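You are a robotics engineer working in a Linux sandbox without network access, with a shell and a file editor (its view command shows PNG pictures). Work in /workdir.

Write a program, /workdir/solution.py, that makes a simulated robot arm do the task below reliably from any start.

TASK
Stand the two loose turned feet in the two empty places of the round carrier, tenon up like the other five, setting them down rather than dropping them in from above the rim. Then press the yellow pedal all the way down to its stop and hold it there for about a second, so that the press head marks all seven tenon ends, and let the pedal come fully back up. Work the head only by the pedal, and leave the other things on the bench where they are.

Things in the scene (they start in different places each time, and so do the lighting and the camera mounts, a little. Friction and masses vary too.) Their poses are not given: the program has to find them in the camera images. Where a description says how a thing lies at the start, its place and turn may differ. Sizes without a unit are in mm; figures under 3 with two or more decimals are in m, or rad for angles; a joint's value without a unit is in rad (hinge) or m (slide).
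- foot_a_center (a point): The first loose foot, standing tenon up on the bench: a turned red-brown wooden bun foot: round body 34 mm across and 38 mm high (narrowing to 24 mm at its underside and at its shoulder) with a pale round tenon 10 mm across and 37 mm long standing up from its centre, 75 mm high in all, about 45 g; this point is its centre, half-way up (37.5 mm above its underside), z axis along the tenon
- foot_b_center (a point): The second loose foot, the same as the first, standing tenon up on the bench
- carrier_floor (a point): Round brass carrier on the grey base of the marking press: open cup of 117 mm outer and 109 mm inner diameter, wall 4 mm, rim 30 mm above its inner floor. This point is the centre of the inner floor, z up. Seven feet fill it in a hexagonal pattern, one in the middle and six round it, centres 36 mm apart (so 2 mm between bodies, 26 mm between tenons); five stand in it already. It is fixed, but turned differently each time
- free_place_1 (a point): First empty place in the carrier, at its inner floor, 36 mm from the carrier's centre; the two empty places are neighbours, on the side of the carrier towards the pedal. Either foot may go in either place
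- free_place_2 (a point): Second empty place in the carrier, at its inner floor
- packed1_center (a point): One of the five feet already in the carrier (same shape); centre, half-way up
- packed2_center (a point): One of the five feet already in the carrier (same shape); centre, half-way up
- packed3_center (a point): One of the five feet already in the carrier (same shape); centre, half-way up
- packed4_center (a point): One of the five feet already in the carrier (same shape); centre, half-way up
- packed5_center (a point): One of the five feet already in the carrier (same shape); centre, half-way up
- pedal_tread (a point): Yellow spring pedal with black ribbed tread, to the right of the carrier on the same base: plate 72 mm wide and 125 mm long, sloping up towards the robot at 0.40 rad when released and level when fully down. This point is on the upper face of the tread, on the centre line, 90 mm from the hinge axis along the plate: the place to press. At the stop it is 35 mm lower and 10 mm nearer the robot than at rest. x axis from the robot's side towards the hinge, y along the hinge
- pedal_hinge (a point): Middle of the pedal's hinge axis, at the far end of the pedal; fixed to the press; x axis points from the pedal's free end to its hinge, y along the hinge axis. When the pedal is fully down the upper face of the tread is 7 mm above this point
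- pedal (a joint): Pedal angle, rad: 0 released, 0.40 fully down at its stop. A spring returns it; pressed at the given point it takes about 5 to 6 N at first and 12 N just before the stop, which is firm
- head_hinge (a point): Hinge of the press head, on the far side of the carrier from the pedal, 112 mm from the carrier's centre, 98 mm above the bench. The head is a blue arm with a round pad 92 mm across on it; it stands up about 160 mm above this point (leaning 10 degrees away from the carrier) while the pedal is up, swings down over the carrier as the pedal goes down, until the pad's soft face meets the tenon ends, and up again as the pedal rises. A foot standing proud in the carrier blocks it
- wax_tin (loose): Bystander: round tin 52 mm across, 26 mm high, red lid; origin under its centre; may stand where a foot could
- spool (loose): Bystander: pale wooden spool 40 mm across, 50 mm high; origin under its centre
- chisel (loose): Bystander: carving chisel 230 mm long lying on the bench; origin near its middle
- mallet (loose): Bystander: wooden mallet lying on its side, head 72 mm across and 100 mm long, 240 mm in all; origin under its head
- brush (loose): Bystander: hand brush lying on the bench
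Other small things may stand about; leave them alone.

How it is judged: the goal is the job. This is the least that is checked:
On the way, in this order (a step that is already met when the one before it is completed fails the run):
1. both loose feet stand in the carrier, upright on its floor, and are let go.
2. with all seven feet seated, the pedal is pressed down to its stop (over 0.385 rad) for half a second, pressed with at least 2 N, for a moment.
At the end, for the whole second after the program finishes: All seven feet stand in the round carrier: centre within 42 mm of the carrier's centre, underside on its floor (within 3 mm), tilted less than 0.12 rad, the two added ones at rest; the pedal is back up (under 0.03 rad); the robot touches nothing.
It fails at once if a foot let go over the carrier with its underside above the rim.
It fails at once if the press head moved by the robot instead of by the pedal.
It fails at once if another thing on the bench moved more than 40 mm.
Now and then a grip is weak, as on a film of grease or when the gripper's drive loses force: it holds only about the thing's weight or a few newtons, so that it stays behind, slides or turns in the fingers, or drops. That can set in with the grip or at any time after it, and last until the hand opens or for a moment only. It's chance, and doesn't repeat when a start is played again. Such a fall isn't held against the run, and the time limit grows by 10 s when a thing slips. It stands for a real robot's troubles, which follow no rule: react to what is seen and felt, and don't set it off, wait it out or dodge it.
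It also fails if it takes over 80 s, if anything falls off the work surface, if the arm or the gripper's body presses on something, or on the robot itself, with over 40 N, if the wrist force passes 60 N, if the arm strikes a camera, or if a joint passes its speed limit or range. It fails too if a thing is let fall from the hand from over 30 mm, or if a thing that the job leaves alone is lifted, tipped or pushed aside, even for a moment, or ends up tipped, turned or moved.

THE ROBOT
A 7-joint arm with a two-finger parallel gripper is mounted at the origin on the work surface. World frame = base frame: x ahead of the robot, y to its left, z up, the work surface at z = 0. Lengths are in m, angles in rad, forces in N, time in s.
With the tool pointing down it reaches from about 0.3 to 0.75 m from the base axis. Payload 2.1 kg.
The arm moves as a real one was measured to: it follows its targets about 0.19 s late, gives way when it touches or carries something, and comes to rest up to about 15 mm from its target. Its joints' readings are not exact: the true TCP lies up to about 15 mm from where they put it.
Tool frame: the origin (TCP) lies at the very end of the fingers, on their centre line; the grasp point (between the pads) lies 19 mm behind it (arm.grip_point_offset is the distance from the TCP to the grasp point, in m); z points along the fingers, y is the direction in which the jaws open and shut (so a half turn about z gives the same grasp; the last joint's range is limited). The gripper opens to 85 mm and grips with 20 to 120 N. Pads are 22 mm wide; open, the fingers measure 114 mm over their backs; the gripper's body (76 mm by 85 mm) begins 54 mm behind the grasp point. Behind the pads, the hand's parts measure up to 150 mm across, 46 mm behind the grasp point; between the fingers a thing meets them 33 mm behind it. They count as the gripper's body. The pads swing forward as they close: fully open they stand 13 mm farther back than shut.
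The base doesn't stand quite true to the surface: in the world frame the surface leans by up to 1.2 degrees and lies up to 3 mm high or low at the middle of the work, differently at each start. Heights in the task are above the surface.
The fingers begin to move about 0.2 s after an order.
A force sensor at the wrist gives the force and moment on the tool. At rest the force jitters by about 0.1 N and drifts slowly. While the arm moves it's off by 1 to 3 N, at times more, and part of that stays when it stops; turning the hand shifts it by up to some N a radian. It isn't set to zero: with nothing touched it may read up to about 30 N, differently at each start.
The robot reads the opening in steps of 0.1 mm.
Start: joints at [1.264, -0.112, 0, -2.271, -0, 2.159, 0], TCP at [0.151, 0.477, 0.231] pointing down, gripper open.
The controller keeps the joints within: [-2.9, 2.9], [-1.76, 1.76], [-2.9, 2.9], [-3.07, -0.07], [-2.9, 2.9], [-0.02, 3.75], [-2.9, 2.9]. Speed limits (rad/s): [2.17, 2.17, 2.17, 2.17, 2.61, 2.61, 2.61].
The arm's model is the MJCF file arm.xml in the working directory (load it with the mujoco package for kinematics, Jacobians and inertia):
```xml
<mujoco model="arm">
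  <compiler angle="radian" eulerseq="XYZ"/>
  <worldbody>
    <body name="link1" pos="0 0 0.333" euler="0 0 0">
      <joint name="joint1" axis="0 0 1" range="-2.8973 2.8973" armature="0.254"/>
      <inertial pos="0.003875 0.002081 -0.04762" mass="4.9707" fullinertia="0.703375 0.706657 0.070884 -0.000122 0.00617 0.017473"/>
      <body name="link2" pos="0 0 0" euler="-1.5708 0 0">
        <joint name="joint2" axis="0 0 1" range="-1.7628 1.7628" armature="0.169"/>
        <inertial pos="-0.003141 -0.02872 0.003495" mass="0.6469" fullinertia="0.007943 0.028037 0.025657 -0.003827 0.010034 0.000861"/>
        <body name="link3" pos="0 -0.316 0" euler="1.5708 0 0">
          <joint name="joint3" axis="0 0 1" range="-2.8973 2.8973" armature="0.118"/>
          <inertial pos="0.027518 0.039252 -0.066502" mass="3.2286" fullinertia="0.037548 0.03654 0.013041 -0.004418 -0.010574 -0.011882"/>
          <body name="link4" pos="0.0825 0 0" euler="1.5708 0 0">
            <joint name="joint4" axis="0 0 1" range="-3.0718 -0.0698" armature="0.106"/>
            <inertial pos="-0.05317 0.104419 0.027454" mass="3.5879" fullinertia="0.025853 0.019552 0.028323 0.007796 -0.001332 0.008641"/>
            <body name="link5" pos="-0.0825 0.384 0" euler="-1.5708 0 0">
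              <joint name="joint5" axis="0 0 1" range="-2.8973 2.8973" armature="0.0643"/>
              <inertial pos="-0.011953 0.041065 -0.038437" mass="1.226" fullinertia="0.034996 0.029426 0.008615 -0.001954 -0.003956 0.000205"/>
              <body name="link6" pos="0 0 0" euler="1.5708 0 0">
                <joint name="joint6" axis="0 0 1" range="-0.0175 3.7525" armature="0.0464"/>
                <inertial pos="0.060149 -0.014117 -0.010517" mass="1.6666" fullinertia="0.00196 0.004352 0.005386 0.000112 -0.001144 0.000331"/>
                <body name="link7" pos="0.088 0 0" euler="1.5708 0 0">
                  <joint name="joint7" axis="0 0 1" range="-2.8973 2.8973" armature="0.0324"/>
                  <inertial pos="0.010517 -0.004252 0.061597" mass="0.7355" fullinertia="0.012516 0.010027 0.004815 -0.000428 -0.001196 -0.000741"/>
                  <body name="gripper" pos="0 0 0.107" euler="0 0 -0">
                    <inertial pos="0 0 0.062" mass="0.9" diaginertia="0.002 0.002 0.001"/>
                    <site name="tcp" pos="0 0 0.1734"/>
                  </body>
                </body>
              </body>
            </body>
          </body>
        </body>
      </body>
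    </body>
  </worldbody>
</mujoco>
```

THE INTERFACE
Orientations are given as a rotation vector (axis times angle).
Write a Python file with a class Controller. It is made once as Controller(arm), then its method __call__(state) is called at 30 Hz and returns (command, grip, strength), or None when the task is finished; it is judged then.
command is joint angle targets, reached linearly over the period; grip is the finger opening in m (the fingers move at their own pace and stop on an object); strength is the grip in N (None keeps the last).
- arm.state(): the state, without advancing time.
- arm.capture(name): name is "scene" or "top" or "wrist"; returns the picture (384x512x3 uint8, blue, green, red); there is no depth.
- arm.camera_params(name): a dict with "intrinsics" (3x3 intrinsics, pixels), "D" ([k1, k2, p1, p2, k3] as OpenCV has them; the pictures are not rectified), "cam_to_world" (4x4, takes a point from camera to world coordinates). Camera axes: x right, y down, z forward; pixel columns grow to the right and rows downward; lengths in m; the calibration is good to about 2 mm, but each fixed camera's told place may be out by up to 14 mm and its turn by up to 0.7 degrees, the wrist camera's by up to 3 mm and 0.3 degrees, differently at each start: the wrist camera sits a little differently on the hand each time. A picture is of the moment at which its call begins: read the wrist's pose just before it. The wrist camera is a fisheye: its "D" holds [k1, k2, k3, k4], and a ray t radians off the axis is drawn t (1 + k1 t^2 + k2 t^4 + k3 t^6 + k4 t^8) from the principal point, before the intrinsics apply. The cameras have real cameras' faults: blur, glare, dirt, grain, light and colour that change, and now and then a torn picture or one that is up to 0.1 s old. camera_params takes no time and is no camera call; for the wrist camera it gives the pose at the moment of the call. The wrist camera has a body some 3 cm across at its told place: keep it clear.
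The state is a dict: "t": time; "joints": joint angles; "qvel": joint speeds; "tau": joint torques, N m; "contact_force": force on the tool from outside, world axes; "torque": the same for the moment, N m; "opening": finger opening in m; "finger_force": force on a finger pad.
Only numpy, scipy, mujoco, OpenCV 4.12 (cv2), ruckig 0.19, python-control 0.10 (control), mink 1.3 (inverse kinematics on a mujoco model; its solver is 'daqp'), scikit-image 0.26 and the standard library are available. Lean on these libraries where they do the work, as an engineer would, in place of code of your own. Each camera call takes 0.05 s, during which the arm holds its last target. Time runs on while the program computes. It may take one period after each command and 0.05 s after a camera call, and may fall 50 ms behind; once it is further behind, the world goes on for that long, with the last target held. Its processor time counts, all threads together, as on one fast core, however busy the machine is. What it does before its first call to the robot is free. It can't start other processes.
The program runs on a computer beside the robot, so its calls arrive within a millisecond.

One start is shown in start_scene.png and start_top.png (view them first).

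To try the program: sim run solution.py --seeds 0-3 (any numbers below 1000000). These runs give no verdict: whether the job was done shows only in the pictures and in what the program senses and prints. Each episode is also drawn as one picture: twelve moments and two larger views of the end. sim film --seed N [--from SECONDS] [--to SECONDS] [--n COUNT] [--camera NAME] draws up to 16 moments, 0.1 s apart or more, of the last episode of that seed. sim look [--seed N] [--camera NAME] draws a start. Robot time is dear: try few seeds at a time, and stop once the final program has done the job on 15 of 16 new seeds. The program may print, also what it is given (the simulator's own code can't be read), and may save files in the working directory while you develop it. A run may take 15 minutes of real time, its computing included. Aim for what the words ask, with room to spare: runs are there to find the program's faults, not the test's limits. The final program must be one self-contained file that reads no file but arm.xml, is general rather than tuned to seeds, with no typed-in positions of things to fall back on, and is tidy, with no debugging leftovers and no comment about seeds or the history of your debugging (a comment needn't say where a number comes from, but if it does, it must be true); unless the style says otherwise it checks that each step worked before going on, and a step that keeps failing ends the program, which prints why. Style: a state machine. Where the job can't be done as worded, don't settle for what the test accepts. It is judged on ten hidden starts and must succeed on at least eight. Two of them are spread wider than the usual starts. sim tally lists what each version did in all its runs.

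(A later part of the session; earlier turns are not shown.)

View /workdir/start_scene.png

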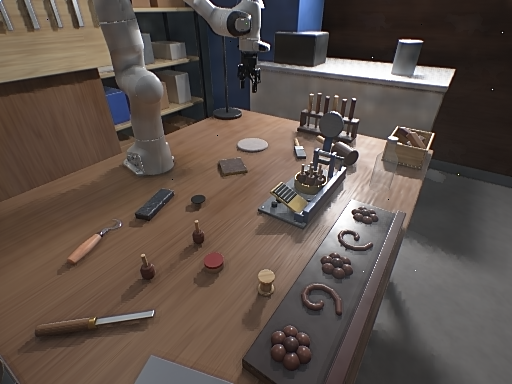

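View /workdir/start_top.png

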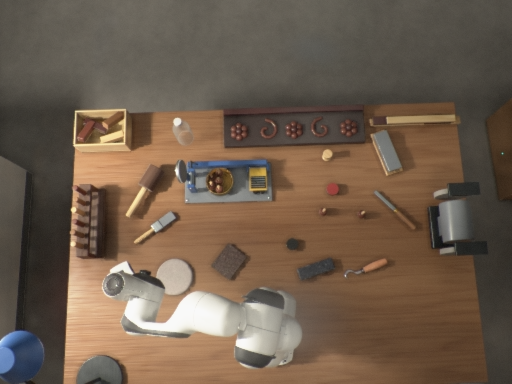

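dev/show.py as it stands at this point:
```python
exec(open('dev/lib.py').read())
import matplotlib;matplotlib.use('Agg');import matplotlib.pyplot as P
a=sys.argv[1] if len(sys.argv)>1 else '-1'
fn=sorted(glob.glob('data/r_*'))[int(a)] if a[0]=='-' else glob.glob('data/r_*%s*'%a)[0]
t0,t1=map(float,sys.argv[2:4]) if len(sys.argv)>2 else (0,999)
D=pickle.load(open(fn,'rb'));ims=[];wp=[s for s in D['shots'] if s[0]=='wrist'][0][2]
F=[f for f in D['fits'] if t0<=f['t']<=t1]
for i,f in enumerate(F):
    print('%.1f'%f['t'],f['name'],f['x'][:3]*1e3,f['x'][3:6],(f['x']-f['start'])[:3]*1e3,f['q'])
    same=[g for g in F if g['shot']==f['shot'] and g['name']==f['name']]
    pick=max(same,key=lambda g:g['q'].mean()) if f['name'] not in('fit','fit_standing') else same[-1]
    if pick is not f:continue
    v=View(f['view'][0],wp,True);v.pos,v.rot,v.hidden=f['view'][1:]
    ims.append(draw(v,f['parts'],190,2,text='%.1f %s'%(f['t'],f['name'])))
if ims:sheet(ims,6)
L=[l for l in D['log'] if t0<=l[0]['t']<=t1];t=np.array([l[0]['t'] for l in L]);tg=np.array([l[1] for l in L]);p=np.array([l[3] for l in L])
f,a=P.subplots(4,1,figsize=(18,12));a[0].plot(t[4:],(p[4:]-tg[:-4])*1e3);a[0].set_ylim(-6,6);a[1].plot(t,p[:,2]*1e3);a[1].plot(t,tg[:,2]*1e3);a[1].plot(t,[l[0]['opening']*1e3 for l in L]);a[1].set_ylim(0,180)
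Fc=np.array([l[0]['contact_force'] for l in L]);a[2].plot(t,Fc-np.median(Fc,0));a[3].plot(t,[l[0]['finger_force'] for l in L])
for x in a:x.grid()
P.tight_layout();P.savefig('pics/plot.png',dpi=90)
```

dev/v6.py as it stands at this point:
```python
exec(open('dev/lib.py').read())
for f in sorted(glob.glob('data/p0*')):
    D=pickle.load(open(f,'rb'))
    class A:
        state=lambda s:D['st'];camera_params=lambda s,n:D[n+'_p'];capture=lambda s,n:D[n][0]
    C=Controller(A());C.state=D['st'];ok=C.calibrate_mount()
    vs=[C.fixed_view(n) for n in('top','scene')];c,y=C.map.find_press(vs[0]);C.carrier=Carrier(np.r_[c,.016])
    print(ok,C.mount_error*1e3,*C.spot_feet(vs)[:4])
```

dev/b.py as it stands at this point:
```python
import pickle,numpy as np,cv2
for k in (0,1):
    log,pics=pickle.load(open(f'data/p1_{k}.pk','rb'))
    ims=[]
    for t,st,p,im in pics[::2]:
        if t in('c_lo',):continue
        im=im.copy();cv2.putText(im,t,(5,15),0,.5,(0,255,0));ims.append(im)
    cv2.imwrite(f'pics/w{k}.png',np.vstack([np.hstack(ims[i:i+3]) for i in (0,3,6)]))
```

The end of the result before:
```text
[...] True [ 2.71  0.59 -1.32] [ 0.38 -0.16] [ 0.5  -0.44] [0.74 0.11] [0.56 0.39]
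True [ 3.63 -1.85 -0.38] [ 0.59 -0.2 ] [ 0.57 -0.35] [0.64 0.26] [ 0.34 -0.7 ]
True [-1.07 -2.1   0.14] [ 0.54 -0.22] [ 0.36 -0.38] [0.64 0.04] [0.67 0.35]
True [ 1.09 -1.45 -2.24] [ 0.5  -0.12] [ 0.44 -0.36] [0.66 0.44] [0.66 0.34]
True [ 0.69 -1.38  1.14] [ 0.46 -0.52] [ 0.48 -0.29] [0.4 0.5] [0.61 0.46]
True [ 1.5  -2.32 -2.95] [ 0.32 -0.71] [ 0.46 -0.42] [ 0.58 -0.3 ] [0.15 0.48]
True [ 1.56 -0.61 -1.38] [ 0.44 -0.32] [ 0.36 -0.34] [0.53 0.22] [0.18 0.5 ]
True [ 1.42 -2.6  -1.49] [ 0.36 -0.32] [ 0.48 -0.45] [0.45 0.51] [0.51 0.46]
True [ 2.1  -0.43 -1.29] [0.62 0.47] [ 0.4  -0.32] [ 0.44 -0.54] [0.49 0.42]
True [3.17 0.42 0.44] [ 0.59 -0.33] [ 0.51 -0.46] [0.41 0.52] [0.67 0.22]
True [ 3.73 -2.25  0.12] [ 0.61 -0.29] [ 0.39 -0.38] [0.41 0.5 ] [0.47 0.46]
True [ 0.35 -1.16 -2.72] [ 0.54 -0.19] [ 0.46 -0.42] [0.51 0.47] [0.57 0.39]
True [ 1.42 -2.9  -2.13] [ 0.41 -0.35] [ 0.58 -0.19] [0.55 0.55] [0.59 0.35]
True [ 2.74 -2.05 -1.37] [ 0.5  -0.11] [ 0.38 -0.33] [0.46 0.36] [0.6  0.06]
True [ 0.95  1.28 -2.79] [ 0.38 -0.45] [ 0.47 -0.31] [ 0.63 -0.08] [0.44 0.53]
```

```bash
cd /workdir; sim run dev/run.py --seeds 0; python dev/show.py
```

View /workdir/pics/o.png

View /workdir/pics/plot.png

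```text
seed 0: stopped at 11.70 s: the arm or the gripper's body pressed on something with over 40 N (gripper body on head_c1) (11.7 s, 0.47 s of it while the program computed)
  peaks (forces smoothed over 0.04 s; joint_speed as a share of its limit): {'wrist_N': 40.02, 'joint_speed': 0.56}
  printed:
      0.0 s  survey
      2.9 s  measure_press
      4.3 s  seek_foot
             no foot there
      6.3 s  seek_foot
             no foot there
      7.4 s  seek_foot
             no foot there
     11.1 s  seek_foot
seed 0 drawn, picture: /workdir/pics/film_19_0.png
1 run
Traceback (most recent call last):
  File "/workdir/dev/show.py", line 4, in <module>
    fn=sorted(glob.glob('data/r_*'))[int(a)] if a[0]=='-' else glob.glob('data/r_*%s*'%a)[0]
       ~~~~~~~~~~~~~~~~~~~~~~~~~~~~~^^^^^^^^
IndexError: list index out of range
```

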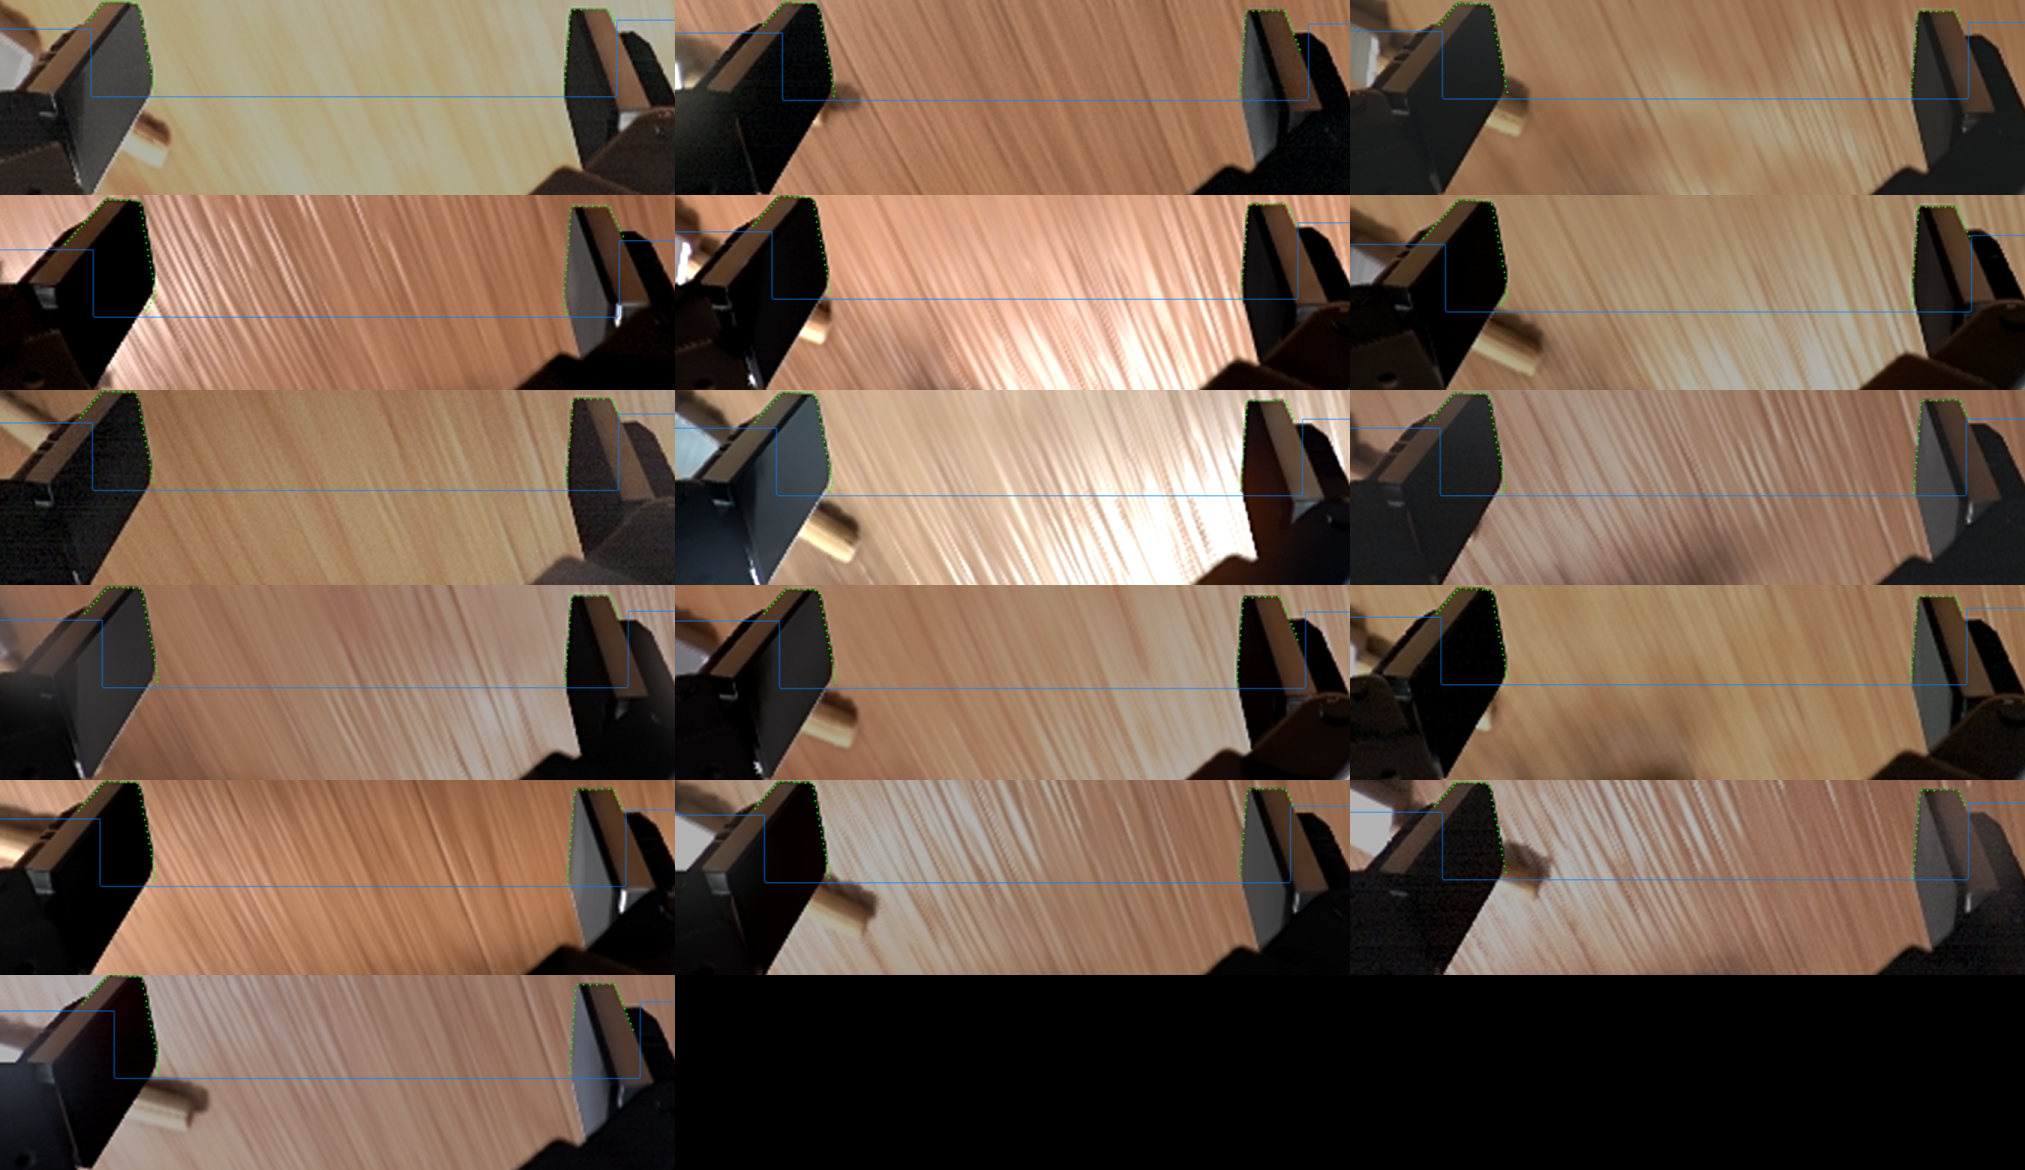

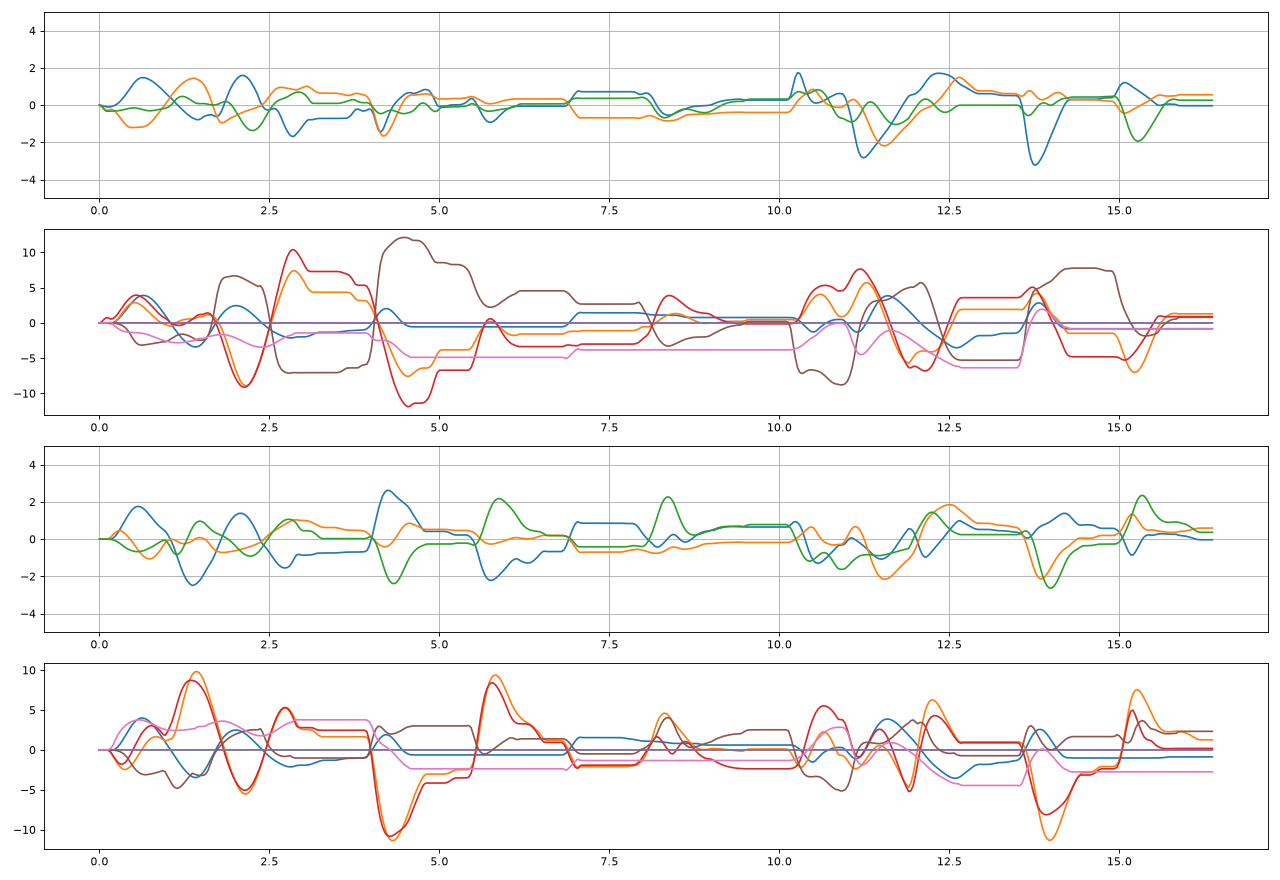

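```bash
cd /workdir; cat > dev/v7.py <<'E'
exec(open('dev/lib.py').read())
C=Controller(None);ims=[]
for k,zb in((0,.012),(1,.005)):
    log,pics=pickle.load(open(f'data/p1_{k}.pk','rb'))
    for pic in pics[14::2]:
        v=C.wrist_view((pic[3],pic[2],pic[1]));sc=C.map.foot_likeness(v,zb)
        for xy in C.map.peaks(sc,3):
            b=np.r_[xy,zb];b[:2]+=best_shift(v,foot_parts(b),.012,.001);b,q=fit_standing([v],b,.008)
            print(k,pic[0],xy,sc[tuple(np.round((xy+[0,.8])/.004).astype(int))],b*1e3,q);ims.append(draw(v,foot_parts(b),100,3,text=pic[0]))
        px=v.project(np.r_[(.42,-.19) if k==0 else (.41,-.17),zb+.02]);
        if pic[0]=='f_mid': ims.append(cv2.cvtColor(cv2.resize(np.clip(128+200*cv2.getRectSubPix(v.red,(100,100),tuple(px)),0,255).astype('u1'),(300,300)),8))
sheet(ims,6)
E
python dev/v7.py
```

View /workdir/pics/o.png

```text
0 survey [ 0.42 -0.22] 0.49951315 [ 418.13 -206.97    4.72] [0.97 1.  ]
0 survey [ 0.5  -0.04] 0.21048123 [499.29 -30.01  13.23] [0.5  0.04]
0 survey [0.68 0.15] 0.17547852 [663.42 150.99  19.53] [0.58 0.64]
0 f_mid [ 0.41 -0.21] 0.4028554 [ 419.55 -201.72    3.62] [0.88 0.86]
0 f_mid [ 0.34 -0.13] 0.3603468 [ 346.27 -132.92    1.62] [0.25 0.33]
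0 f_mid [ 0.48 -0.03] 0.16524234 [495.15 -12.48  20.36] [0.39 0.64]
0 f_lo [ 0.34 -0.09] 0.098315716 [ 345.03 -104.03   11.49] [0.25 0.19]
0 f_lo [ 0.34 -0.15] 0.06830454 [ 337.64 -134.13   -7.38] [0.25 0.17]
1 survey [ 0.53 -0.49] 0.7145306 [ 542.55 -500.1     4.77] [0.91 0.93]
1 survey [ 0.41 -0.2 ] 0.50547576 [ 422.38 -196.34    0.3 ] [0.97 0.92]
1 survey [0.61 0.09] 0.17958832 [612.05  89.38   4.09] [0.54 0.24]
1 f_mid [ 0.41 -0.19] 0.32143995 [ 423.58 -190.85    9.45] [0.84 0.  ]
1 f_mid [0.54 0.15] 0.114951275 [542.56 166.53  10.1 ] [0.22 0.08]
1 f_mid [ 0.27 -0.21] 0.084652334 [ 283.21 -208.28    6.34] [0.16 0.49]
1 f_lo [ 0.4  -0.19] 0.15892932 [ 407.68 -192.48    8.81] [0.41 0.  ]
1 f_lo [ 0.28 -0.22] 0.12249899 [ 284.99 -224.23    2.55] [0.16 0.43]
1 f_lo [0.54 0.12] 0.09163723 [544.54 143.47  10.82] [0.24 0.25]
```

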